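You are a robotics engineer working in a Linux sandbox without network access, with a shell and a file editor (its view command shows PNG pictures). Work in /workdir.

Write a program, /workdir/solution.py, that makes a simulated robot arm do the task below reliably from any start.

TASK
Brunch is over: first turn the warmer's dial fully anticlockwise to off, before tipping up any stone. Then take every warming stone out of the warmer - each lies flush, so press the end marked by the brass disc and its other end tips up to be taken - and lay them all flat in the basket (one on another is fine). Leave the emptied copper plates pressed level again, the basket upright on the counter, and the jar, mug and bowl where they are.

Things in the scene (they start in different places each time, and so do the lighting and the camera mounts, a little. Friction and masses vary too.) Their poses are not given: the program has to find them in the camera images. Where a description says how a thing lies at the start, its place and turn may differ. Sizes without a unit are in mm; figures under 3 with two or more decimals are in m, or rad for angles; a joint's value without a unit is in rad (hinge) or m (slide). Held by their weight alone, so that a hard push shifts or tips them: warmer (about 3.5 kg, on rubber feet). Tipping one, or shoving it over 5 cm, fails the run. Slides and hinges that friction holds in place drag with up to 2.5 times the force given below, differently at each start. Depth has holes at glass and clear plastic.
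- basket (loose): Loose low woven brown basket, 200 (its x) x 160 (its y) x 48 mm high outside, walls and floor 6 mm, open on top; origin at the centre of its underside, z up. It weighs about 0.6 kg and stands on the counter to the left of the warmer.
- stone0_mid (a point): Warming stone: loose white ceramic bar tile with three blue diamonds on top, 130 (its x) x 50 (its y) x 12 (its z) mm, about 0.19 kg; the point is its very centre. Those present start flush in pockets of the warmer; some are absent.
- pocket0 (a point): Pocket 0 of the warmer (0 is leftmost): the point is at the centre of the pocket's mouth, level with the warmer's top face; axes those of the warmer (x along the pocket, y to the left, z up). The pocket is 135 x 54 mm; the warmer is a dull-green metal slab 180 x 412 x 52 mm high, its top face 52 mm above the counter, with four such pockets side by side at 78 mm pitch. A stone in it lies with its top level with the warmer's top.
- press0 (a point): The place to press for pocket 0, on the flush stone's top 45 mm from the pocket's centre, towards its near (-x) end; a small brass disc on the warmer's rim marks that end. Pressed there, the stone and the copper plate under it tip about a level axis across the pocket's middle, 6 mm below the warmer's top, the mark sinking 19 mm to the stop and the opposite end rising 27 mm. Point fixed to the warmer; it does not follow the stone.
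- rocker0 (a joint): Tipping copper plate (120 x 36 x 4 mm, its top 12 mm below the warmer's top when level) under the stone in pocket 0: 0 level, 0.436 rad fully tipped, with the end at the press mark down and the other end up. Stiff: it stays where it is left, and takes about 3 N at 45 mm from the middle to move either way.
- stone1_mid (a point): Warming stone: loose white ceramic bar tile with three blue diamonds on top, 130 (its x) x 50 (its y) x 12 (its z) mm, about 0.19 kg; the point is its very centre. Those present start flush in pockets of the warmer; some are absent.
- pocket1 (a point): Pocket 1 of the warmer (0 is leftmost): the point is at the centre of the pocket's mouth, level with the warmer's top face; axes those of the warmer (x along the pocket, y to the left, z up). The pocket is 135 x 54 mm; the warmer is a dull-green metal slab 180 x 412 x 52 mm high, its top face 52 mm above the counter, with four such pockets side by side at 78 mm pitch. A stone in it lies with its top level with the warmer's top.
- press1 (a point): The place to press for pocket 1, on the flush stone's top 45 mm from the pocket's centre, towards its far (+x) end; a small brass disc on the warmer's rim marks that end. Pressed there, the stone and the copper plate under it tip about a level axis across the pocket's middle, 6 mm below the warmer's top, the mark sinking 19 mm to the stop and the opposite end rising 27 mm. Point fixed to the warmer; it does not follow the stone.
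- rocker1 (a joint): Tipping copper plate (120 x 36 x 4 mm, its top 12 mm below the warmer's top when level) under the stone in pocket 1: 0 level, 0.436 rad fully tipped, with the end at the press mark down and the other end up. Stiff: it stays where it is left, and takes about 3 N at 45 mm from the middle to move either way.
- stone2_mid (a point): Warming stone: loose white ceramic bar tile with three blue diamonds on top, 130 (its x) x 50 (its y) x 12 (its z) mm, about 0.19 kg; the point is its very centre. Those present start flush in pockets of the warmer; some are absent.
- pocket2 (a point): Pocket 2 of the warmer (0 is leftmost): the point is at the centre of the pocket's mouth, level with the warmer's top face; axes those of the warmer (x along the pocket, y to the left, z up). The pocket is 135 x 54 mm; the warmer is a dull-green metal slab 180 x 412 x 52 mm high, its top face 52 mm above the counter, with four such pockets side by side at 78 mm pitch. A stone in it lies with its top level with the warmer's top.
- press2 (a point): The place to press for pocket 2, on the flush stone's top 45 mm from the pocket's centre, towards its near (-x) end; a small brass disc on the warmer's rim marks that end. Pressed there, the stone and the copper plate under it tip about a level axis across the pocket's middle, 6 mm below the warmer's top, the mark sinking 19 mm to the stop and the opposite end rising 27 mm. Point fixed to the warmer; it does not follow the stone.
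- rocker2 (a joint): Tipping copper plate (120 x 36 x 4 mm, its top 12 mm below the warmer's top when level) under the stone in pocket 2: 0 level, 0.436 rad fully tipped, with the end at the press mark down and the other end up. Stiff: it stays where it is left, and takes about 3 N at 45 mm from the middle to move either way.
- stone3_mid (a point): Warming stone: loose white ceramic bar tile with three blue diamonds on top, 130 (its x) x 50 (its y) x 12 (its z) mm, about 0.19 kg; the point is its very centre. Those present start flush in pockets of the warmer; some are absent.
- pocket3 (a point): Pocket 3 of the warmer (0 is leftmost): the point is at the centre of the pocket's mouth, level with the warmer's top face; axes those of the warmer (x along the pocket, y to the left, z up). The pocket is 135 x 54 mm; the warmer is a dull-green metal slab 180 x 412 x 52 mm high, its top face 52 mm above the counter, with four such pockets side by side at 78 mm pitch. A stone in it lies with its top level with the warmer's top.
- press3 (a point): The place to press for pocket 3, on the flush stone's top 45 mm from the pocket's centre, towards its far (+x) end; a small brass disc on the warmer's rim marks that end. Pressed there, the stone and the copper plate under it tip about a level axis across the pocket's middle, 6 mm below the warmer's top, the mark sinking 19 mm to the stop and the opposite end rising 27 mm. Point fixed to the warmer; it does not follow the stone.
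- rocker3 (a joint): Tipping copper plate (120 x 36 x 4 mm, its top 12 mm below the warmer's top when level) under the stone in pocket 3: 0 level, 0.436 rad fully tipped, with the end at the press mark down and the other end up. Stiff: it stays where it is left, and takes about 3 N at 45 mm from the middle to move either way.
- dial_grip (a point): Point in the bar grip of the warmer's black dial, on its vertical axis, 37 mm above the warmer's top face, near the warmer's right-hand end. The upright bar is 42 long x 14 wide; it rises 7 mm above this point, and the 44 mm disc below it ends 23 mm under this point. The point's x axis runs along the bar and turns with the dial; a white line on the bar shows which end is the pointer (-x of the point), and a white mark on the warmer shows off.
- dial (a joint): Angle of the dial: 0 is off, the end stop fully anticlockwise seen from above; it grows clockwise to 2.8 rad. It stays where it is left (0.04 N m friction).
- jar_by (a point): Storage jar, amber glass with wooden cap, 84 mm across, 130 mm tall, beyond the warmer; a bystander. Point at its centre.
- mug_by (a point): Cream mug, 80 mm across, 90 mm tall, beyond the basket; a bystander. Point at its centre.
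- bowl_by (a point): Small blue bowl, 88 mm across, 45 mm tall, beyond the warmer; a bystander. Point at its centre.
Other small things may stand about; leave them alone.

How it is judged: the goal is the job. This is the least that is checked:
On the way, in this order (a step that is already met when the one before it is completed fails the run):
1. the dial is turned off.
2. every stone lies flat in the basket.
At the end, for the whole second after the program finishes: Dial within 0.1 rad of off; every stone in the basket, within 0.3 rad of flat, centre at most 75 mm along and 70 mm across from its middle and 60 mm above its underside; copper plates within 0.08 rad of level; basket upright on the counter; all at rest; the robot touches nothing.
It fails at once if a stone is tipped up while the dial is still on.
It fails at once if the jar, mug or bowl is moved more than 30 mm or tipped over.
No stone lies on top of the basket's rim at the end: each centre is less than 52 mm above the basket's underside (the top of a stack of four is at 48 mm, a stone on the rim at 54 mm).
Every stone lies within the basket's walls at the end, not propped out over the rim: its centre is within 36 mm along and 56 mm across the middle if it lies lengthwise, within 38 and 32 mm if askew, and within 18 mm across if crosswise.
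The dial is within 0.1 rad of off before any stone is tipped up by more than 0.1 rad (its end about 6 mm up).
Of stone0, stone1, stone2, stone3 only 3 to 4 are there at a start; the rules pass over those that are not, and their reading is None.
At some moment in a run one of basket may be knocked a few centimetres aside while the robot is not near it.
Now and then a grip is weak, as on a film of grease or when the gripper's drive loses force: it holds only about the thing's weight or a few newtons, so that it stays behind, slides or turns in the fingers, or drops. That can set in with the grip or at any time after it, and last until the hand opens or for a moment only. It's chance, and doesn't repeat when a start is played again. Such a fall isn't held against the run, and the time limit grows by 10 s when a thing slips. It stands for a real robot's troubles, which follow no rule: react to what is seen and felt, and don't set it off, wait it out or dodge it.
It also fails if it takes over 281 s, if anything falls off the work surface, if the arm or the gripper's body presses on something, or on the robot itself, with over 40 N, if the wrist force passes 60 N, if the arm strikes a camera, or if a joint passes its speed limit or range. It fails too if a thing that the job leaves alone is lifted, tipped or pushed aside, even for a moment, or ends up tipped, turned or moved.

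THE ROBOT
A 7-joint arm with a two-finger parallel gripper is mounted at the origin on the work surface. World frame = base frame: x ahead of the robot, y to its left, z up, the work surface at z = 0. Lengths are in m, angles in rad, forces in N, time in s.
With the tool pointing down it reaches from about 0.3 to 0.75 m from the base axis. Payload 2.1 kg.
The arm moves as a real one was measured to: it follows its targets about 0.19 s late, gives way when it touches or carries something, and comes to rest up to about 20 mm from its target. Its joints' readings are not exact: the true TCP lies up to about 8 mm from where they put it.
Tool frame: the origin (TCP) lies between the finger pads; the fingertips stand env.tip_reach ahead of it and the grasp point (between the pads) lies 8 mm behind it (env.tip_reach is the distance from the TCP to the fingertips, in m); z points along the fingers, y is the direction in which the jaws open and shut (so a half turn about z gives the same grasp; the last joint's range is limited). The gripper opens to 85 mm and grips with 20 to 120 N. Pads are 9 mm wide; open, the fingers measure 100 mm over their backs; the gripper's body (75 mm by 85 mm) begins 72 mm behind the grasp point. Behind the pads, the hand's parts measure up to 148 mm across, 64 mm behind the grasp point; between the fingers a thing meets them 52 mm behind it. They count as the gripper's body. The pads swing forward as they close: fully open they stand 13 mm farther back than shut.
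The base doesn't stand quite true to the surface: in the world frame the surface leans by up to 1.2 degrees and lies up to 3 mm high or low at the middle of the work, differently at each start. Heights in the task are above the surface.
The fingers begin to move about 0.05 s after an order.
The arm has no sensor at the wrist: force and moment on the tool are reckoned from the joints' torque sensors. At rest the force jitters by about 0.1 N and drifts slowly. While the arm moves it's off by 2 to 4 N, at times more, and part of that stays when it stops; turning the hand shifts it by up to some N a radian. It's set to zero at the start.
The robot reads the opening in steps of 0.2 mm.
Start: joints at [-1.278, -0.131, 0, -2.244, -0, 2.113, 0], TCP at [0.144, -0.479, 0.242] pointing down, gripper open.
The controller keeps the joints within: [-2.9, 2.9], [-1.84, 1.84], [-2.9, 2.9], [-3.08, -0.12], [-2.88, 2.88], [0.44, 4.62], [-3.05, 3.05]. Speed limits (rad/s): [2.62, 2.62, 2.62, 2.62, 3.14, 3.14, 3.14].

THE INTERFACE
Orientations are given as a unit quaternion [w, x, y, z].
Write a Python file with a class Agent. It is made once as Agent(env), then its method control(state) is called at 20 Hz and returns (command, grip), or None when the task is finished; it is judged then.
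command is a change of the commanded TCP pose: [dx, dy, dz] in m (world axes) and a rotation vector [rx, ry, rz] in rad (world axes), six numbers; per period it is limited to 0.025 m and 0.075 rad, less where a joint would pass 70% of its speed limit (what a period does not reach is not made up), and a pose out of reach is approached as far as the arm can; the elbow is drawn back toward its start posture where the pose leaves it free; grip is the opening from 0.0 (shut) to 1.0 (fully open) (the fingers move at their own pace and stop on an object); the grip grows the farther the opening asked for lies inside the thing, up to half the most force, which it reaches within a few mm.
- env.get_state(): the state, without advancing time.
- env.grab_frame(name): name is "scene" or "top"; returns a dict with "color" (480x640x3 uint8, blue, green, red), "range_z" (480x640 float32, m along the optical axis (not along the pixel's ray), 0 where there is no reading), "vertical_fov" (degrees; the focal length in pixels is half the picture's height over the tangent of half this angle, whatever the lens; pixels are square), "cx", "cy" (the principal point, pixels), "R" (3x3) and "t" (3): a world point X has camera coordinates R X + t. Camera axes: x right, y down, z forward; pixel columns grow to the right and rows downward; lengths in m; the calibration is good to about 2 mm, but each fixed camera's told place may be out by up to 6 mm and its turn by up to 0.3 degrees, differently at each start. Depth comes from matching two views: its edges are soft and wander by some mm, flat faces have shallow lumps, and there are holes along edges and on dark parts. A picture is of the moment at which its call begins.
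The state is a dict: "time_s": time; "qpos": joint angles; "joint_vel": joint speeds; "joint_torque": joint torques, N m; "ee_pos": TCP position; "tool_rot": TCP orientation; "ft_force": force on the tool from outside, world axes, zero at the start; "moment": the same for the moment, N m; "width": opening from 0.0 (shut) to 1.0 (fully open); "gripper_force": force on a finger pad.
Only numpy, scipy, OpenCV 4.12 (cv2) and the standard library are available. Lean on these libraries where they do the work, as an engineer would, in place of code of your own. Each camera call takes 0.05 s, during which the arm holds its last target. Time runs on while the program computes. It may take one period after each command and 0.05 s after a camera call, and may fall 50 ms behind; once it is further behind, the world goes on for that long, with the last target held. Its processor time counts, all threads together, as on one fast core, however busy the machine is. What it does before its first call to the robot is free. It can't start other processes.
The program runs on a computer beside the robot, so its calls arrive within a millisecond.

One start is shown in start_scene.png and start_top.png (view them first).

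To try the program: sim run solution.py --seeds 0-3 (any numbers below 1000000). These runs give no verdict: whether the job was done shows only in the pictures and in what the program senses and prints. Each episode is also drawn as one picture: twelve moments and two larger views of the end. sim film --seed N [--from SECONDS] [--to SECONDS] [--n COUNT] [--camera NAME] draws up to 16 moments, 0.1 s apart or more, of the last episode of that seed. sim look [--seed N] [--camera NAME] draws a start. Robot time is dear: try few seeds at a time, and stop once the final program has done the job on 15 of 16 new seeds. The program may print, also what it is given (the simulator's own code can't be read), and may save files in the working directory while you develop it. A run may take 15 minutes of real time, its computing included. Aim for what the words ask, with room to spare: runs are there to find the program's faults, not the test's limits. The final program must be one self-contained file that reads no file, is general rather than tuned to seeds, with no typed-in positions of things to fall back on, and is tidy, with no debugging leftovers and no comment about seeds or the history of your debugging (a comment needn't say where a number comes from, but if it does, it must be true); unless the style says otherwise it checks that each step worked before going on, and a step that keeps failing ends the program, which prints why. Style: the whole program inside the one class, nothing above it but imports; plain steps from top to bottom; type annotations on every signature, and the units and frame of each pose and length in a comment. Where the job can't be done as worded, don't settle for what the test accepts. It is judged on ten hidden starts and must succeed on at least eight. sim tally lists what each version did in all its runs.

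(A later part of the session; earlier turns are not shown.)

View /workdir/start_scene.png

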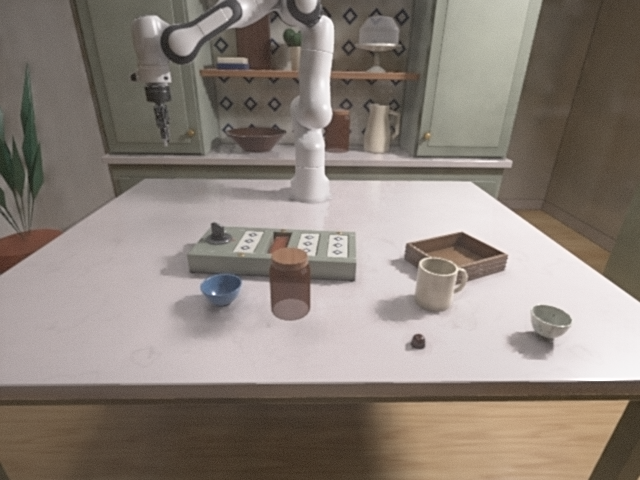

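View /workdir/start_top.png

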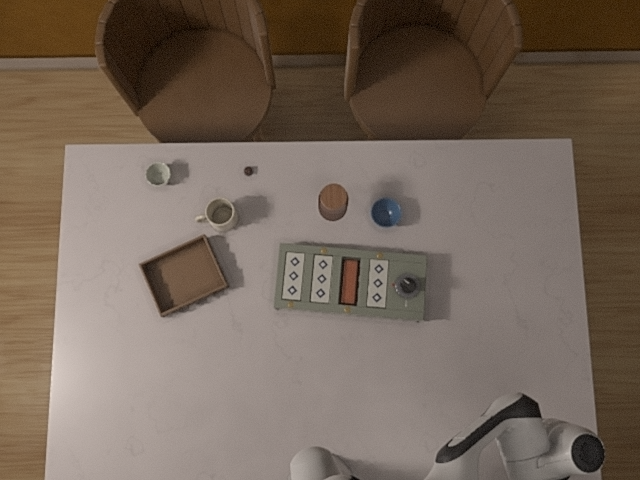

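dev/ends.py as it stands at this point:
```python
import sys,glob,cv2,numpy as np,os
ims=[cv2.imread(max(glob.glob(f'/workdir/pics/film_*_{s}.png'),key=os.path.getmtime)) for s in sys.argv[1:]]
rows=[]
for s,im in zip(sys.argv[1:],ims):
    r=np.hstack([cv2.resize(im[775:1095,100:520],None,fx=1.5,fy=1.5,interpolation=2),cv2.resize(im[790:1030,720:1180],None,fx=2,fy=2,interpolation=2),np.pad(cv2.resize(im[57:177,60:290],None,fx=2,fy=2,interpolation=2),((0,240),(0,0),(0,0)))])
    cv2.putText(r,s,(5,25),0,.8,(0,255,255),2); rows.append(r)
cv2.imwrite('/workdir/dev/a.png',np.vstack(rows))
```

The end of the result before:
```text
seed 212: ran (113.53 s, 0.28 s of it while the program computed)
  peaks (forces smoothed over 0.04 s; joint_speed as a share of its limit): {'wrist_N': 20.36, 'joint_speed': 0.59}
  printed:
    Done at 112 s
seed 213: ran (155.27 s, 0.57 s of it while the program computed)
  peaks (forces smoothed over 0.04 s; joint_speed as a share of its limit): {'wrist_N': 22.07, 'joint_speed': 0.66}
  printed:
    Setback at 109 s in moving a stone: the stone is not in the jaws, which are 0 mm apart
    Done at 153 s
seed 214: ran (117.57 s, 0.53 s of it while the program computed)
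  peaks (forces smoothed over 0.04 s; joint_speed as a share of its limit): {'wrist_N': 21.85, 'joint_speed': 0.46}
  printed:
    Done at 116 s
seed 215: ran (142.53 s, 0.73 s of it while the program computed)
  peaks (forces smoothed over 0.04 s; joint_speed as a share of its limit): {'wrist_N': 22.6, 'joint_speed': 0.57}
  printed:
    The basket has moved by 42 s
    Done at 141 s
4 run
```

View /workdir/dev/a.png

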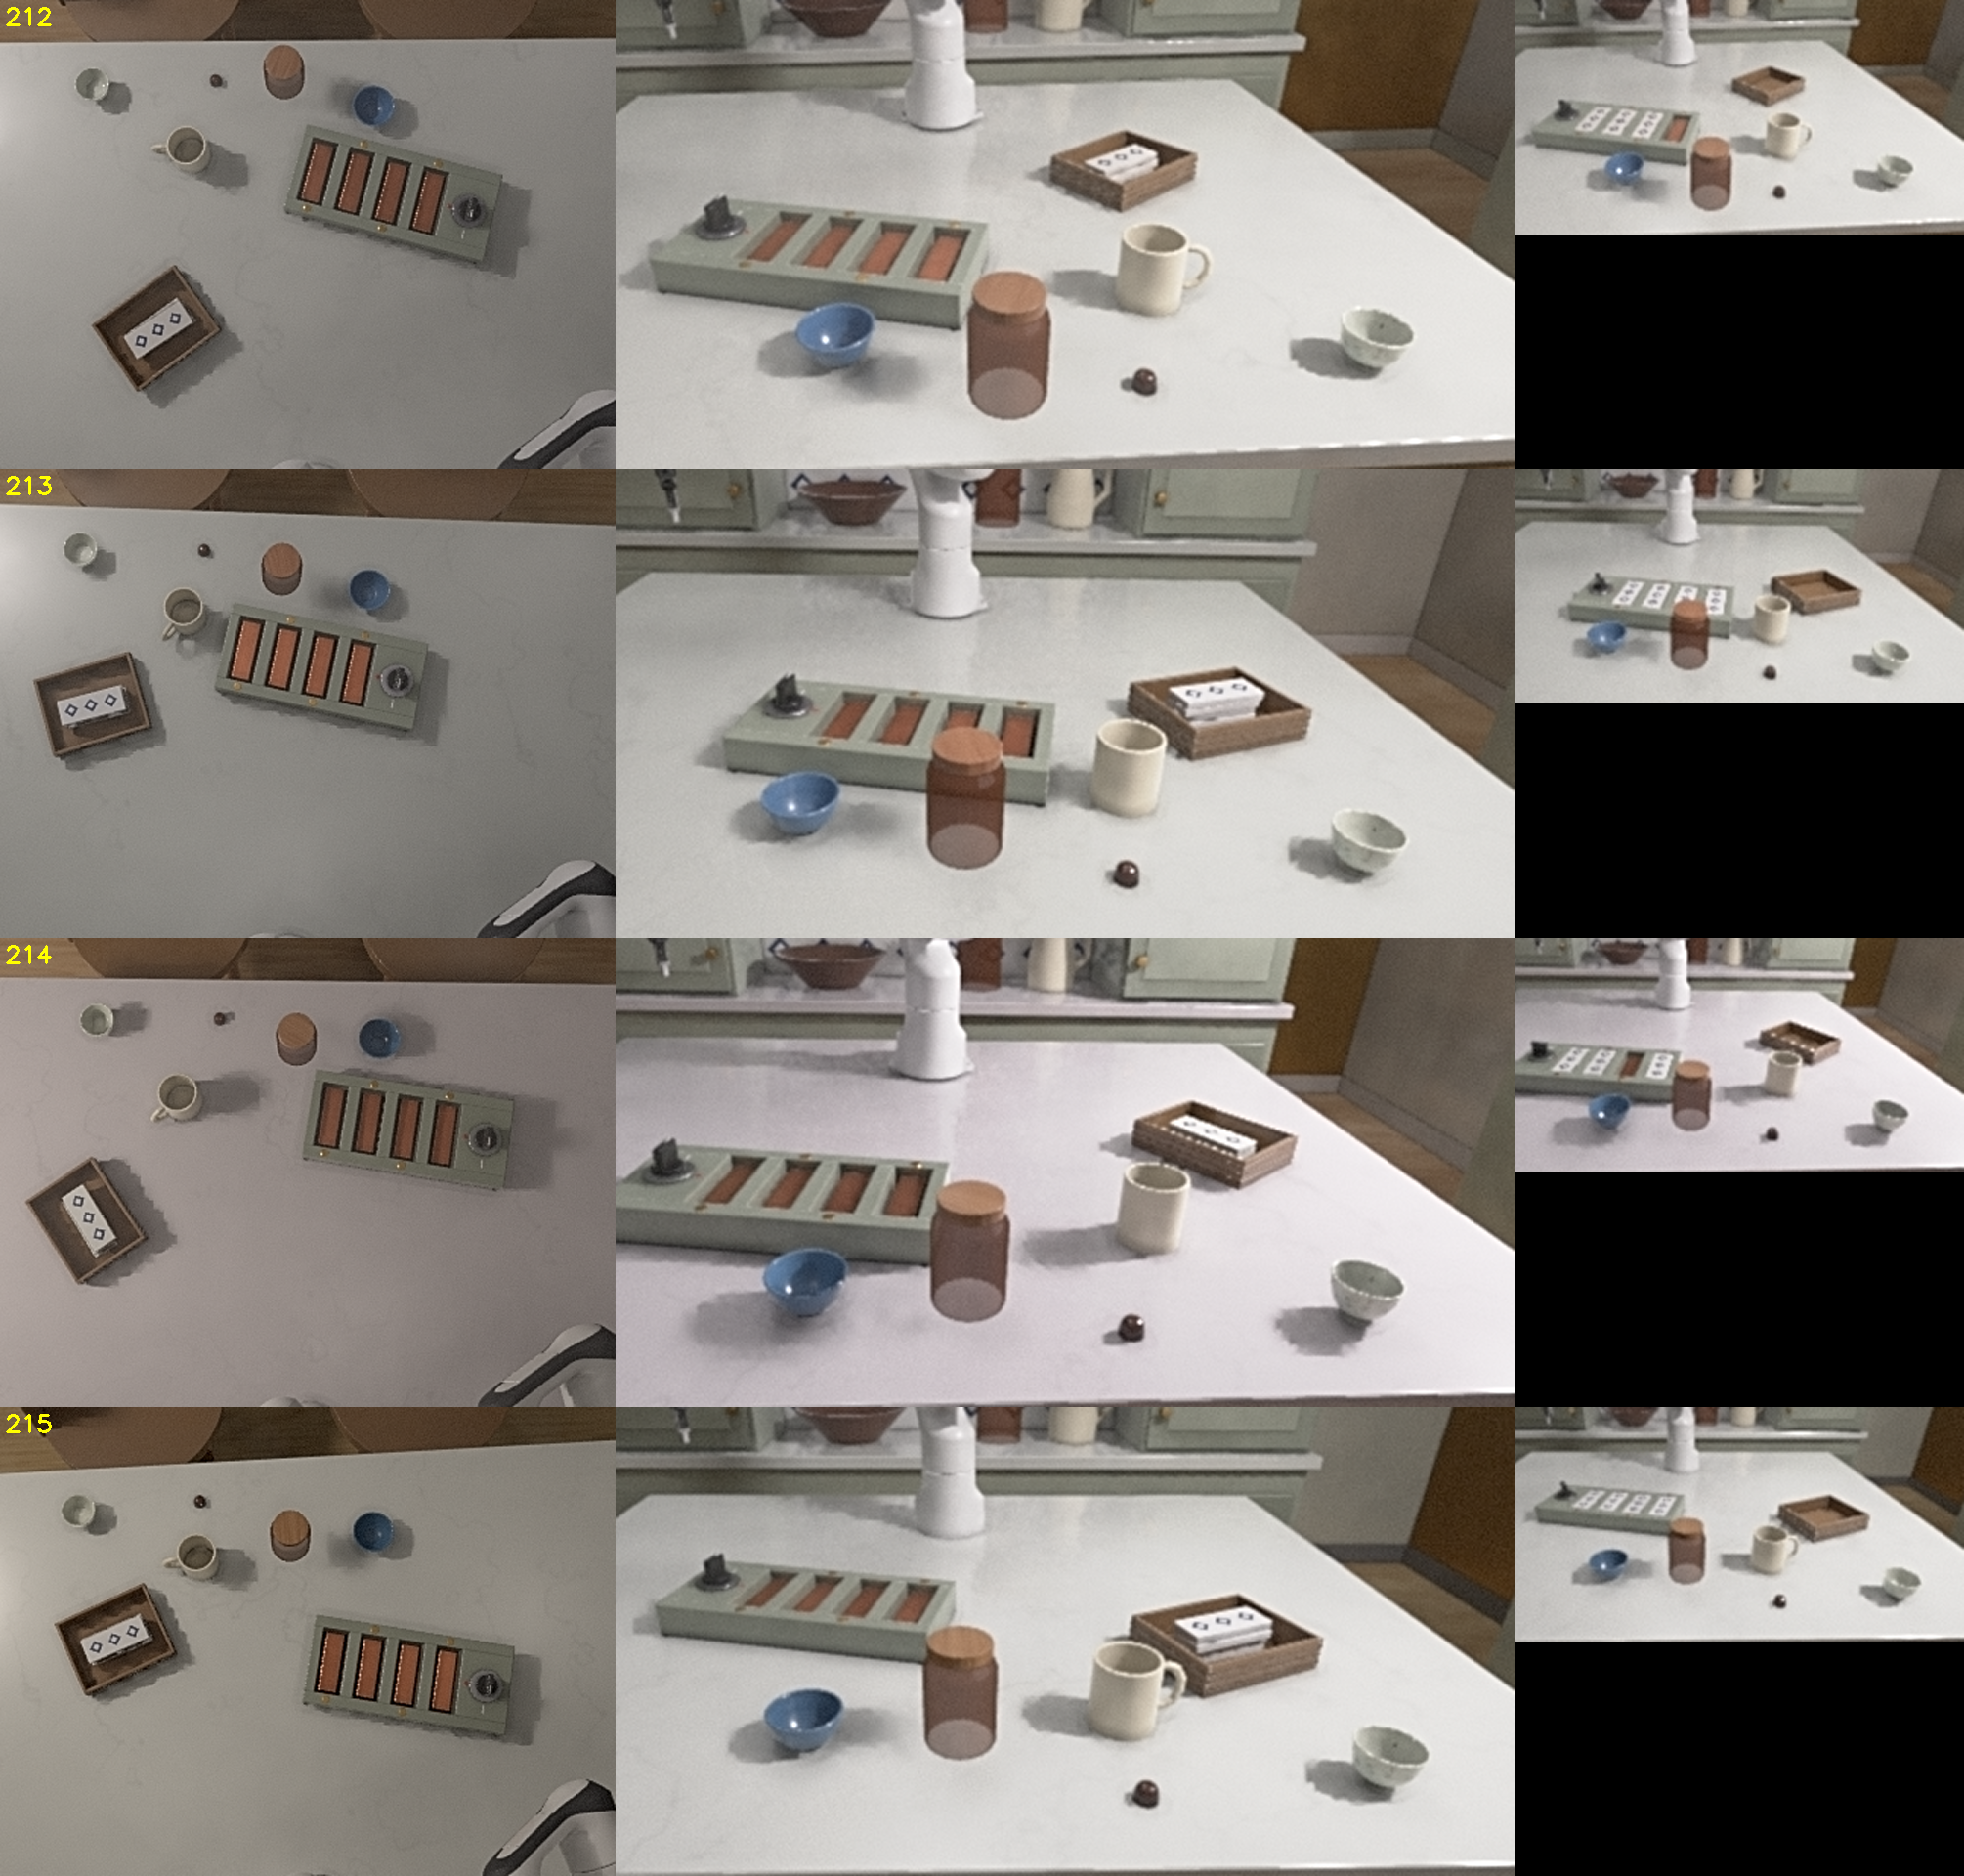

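```bash
cd /workdir && sim run solution.py --seeds 216-219 2>&1 | grep -v drawn; python3 dev/ends.py 216 217 218 219
```

View /workdir/dev/a.png

```text
seed 216: ran (125.01 s, 0.36 s of it while the program computed)
  peaks (forces smoothed over 0.04 s; joint_speed as a share of its limit): {'wrist_N': 22.47, 'joint_speed': 0.54}
  printed:
    The basket has moved by 43 s
    Done at 123 s
seed 217: ran (146.11 s, 0.81 s of it while the program computed)
  peaks (forces smoothed over 0.04 s; joint_speed as a share of its limit): {'wrist_N': 20.78, 'joint_speed': 0.43}
  printed:
    The basket has moved by 42 s
    Done at 144 s
seed 218: ran (123.01 s, 0.36 s of it while the program computed)
  peaks (forces smoothed over 0.04 s; joint_speed as a share of its limit): {'wrist_N': 22.21, 'joint_speed': 0.44}
  printed:
    The basket has moved by 43 s
    Done at 121 s
seed 219: ran (118.67 s, 0.32 s of it while the program computed)
  peaks (forces smoothed over 0.04 s; joint_speed as a share of its limit): {'wrist_N': 20.83, 'joint_speed': 0.45}
  printed:
    The basket has moved by 62 s
    Done at 117 s
4 run
```

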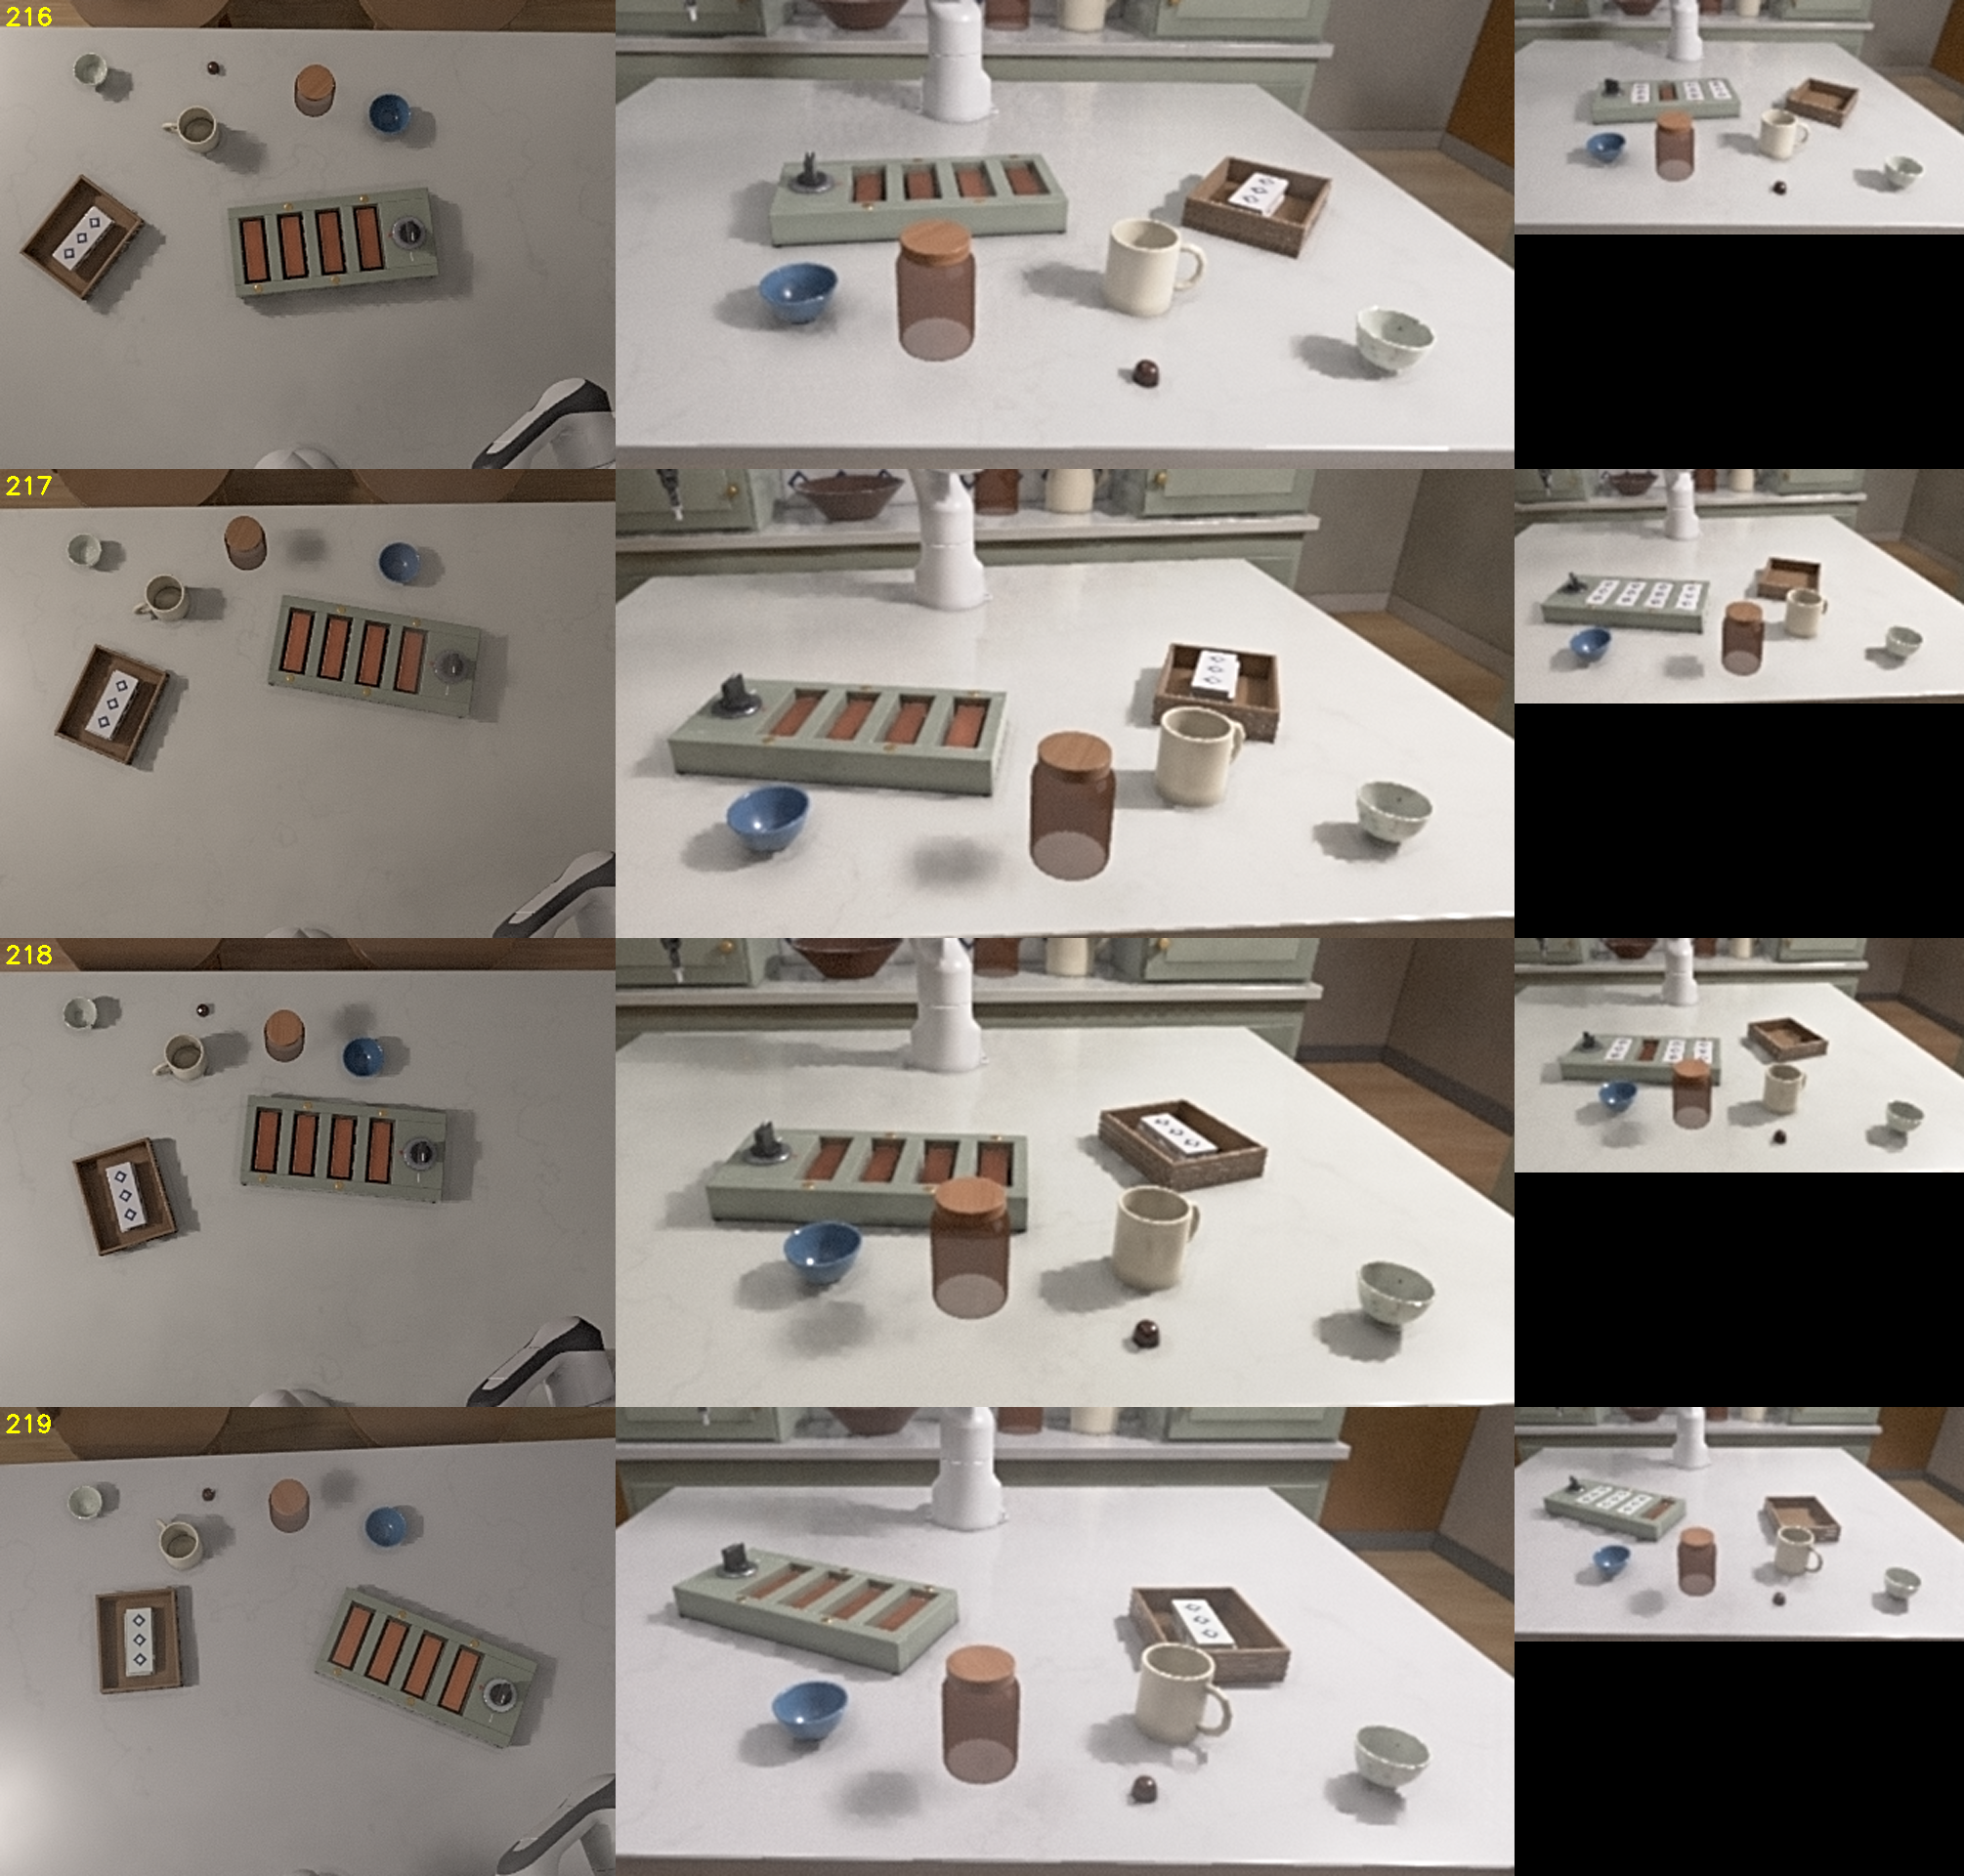

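```bash
cd /workdir && sim run solution.py --seeds 220-223 2>&1 | grep -v drawn; python3 dev/ends.py 220 221 222 223
```

View /workdir/dev/a.png

```text
seed 220: ran (150.35 s, 0.5 s of it while the program computed)
  peaks (forces smoothed over 0.04 s; joint_speed as a share of its limit): {'wrist_N': 21.76, 'joint_speed': 0.43}
  printed:
    The basket has moved by 43 s
    Done at 149 s
seed 221: ran (133.55 s, 0.4 s of it while the program computed)
  peaks (forces smoothed over 0.04 s; joint_speed as a share of its limit): {'wrist_N': 21.01, 'joint_speed': 0.53}
  printed:
    Done at 132 s
seed 222: ran (147.78 s, 0.78 s of it while the program computed)
  peaks (forces smoothed over 0.04 s; joint_speed as a share of its limit): {'wrist_N': 22.83, 'joint_speed': 0.65}
  printed:
    The basket has moved by 44 s
    Done at 146 s
seed 223: ran (112.89 s, 0.44 s of it while the program computed)
  peaks (forces smoothed over 0.04 s; joint_speed as a share of its limit): {'wrist_N': 21.92, 'joint_speed': 0.65}
  printed:
    Done at 111 s
4 run
```

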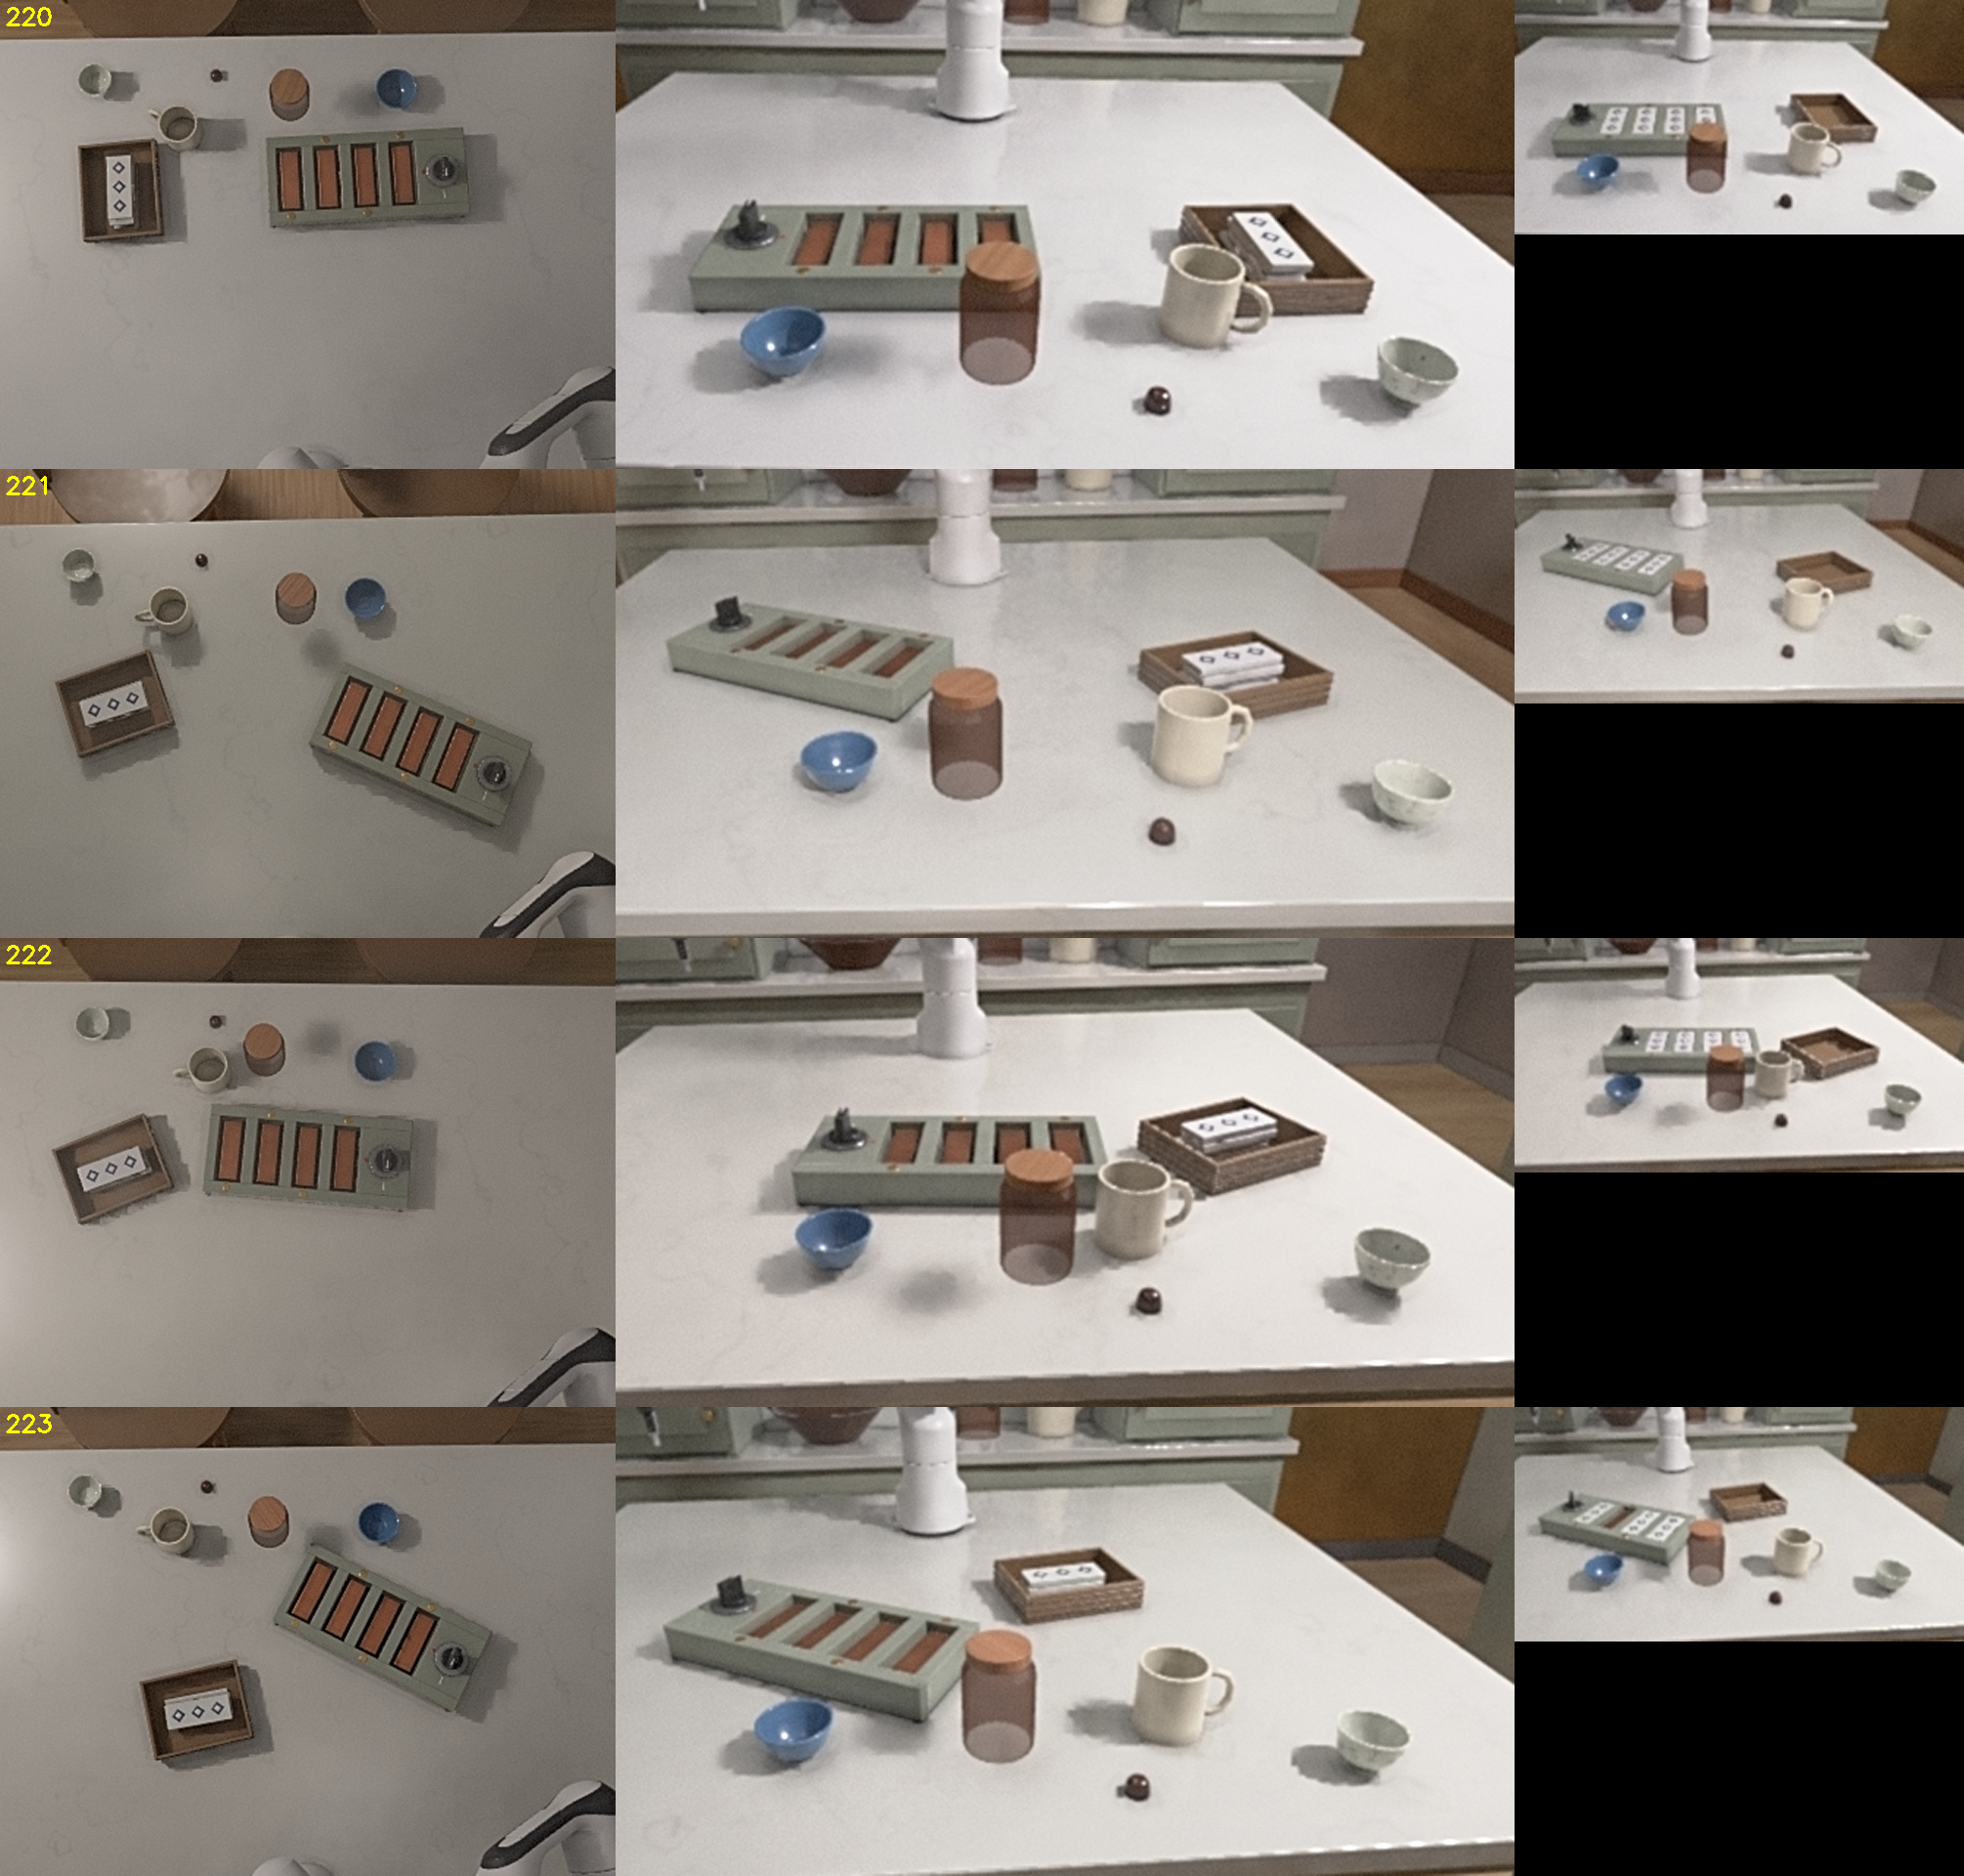

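```bash
cd /workdir && md5sum solution.py && python3 - <<'E'
import ast
t=ast.parse(open('solution.py').read())
print([type(n).__name__ for n in t.body])
print([f.name for f in ast.walk(t) if isinstance(f,ast.FunctionDef) and (f.returns is None or any(a.annotation is None and a.arg!='self' for a in f.args.args))])
src=open('solution.py').read(); print([f.name for f in ast.walk(t) if isinstance(f,ast.FunctionDef) and src.count(f.name)<2])
E
sim tally | tail -25; A=$(sim film --seed 210 --from 59.5 --to 63 --n 9 --camera scene | cut -d' ' -f2); B=$(sim film --seed 213 --from 106 --to 110 --n 9 --camera scene| cut -d' ' -f2); python3 -c "
import cv2,numpy as np
rows=[]
for p in ('$A','$B'):
    i=cv2.imread(p); T=[cv2.resize(i[k//3*300+85:k//3*300+205,k%3*400+100:k%3*400+320],None,fx=2,fy=2,interpolation=2) for k in range(8)]
    rows+=[np.hstack(T[:4]),np.hstack(T[4:])]
cv2.imwrite('dev/a.png',np.vstack(rows))"
```

View /workdir/dev/a.png

```text
704cdf162d85124f00607726d3514ccd  solution.py
['ImportFrom', 'ImportFrom', 'ImportFrom', 'ImportFrom', 'Import', 'Import', 'ImportFrom', 'ClassDef']
[]
['__init__']
version 1, dev/grab.py: 8 runs, on seeds 0-7; peak wrist force 0 N, highest fall 0 mm, largest shift of a thing to be left alone 0 mm
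version 2, dev/dyn.py: 1 runs, on seeds 0; peak wrist force 21 N, highest fall 0 mm, largest shift of a thing to be left alone 0 mm
version 3, dev/wrap.py: 5 runs, on seeds 0,2,5,7; peak wrist force 42 N, highest fall 24 mm, largest shift of a thing to be left alone 50 mm
version 4, dev/f1.py: 2 runs, on seeds 1,5; peak wrist force 23 N, highest fall 93 mm, largest shift of a thing to be left alone 3 mm
version 5, dev/f2.py: 1 runs, on seeds 4; peak wrist force 22 N, highest fall 26 mm, largest shift of a thing to be left alone 0 mm
version 6, dev/wrap.py: 2 runs, on seeds 3,6; peak wrist force 22 N, highest fall 0 mm, largest shift of a thing to be left alone 0 mm
version 7, dev/grab.py: 24 runs, on seeds 100-123; peak wrist force 0 N, highest fall 0 mm, largest shift of a thing to be left alone 0 mm
version 8, dev/f3.py: 1 runs, on seeds 7; peak wrist force 22 N, highest fall 85 mm, largest shift of a thing to be left alone 0 mm
version 9, solution.py: 8 runs, on seeds 200-207; peak wrist force 22 N, highest fall 3 mm, largest shift of a thing to be left alone 0 mm
version 10, dev/f4.py: 1 runs, on seeds 205; peak wrist force 10 N, highest fall 0 mm, largest shift of a thing to be left alone 0 mm
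version 11, dev/f5.py: 2 runs, on seeds 2,205; peak wrist force 10 N, highest fall 0 mm, largest shift of a thing to be left alone 0 mm
version 12, solution.py as it stands: 16 runs, on seeds 208-223; peak wrist force 23 N, highest fall 0 mm, largest shift of a thing to be left alone 0 mm
```

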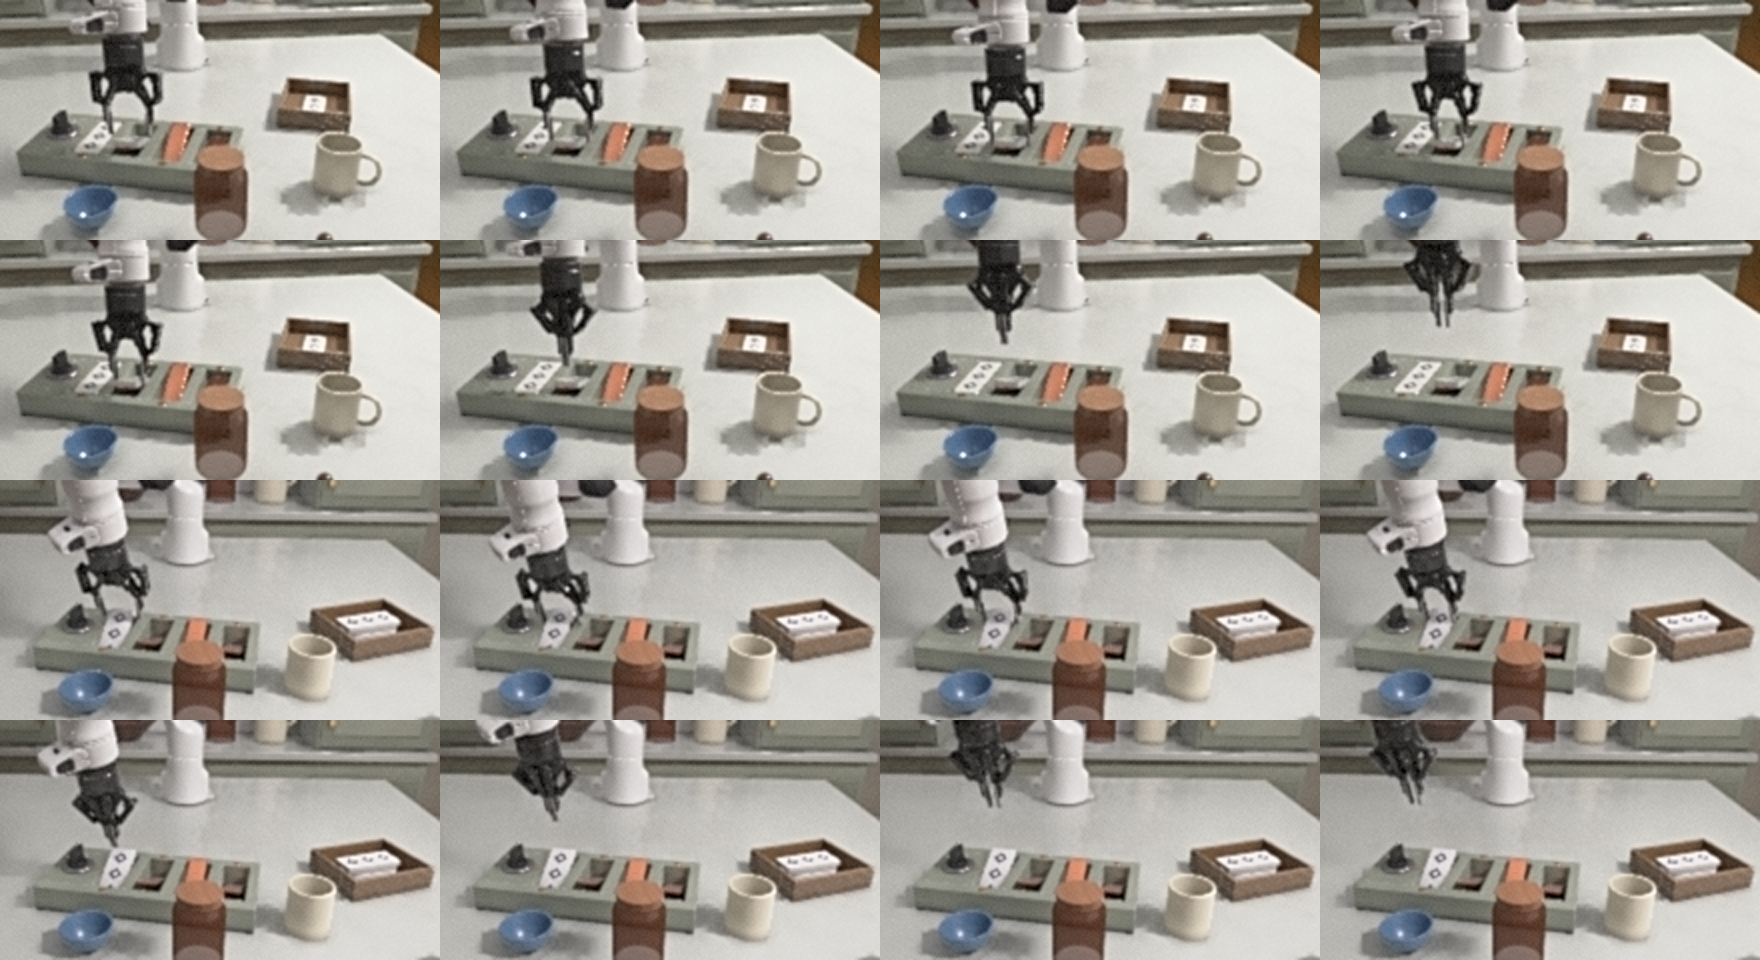

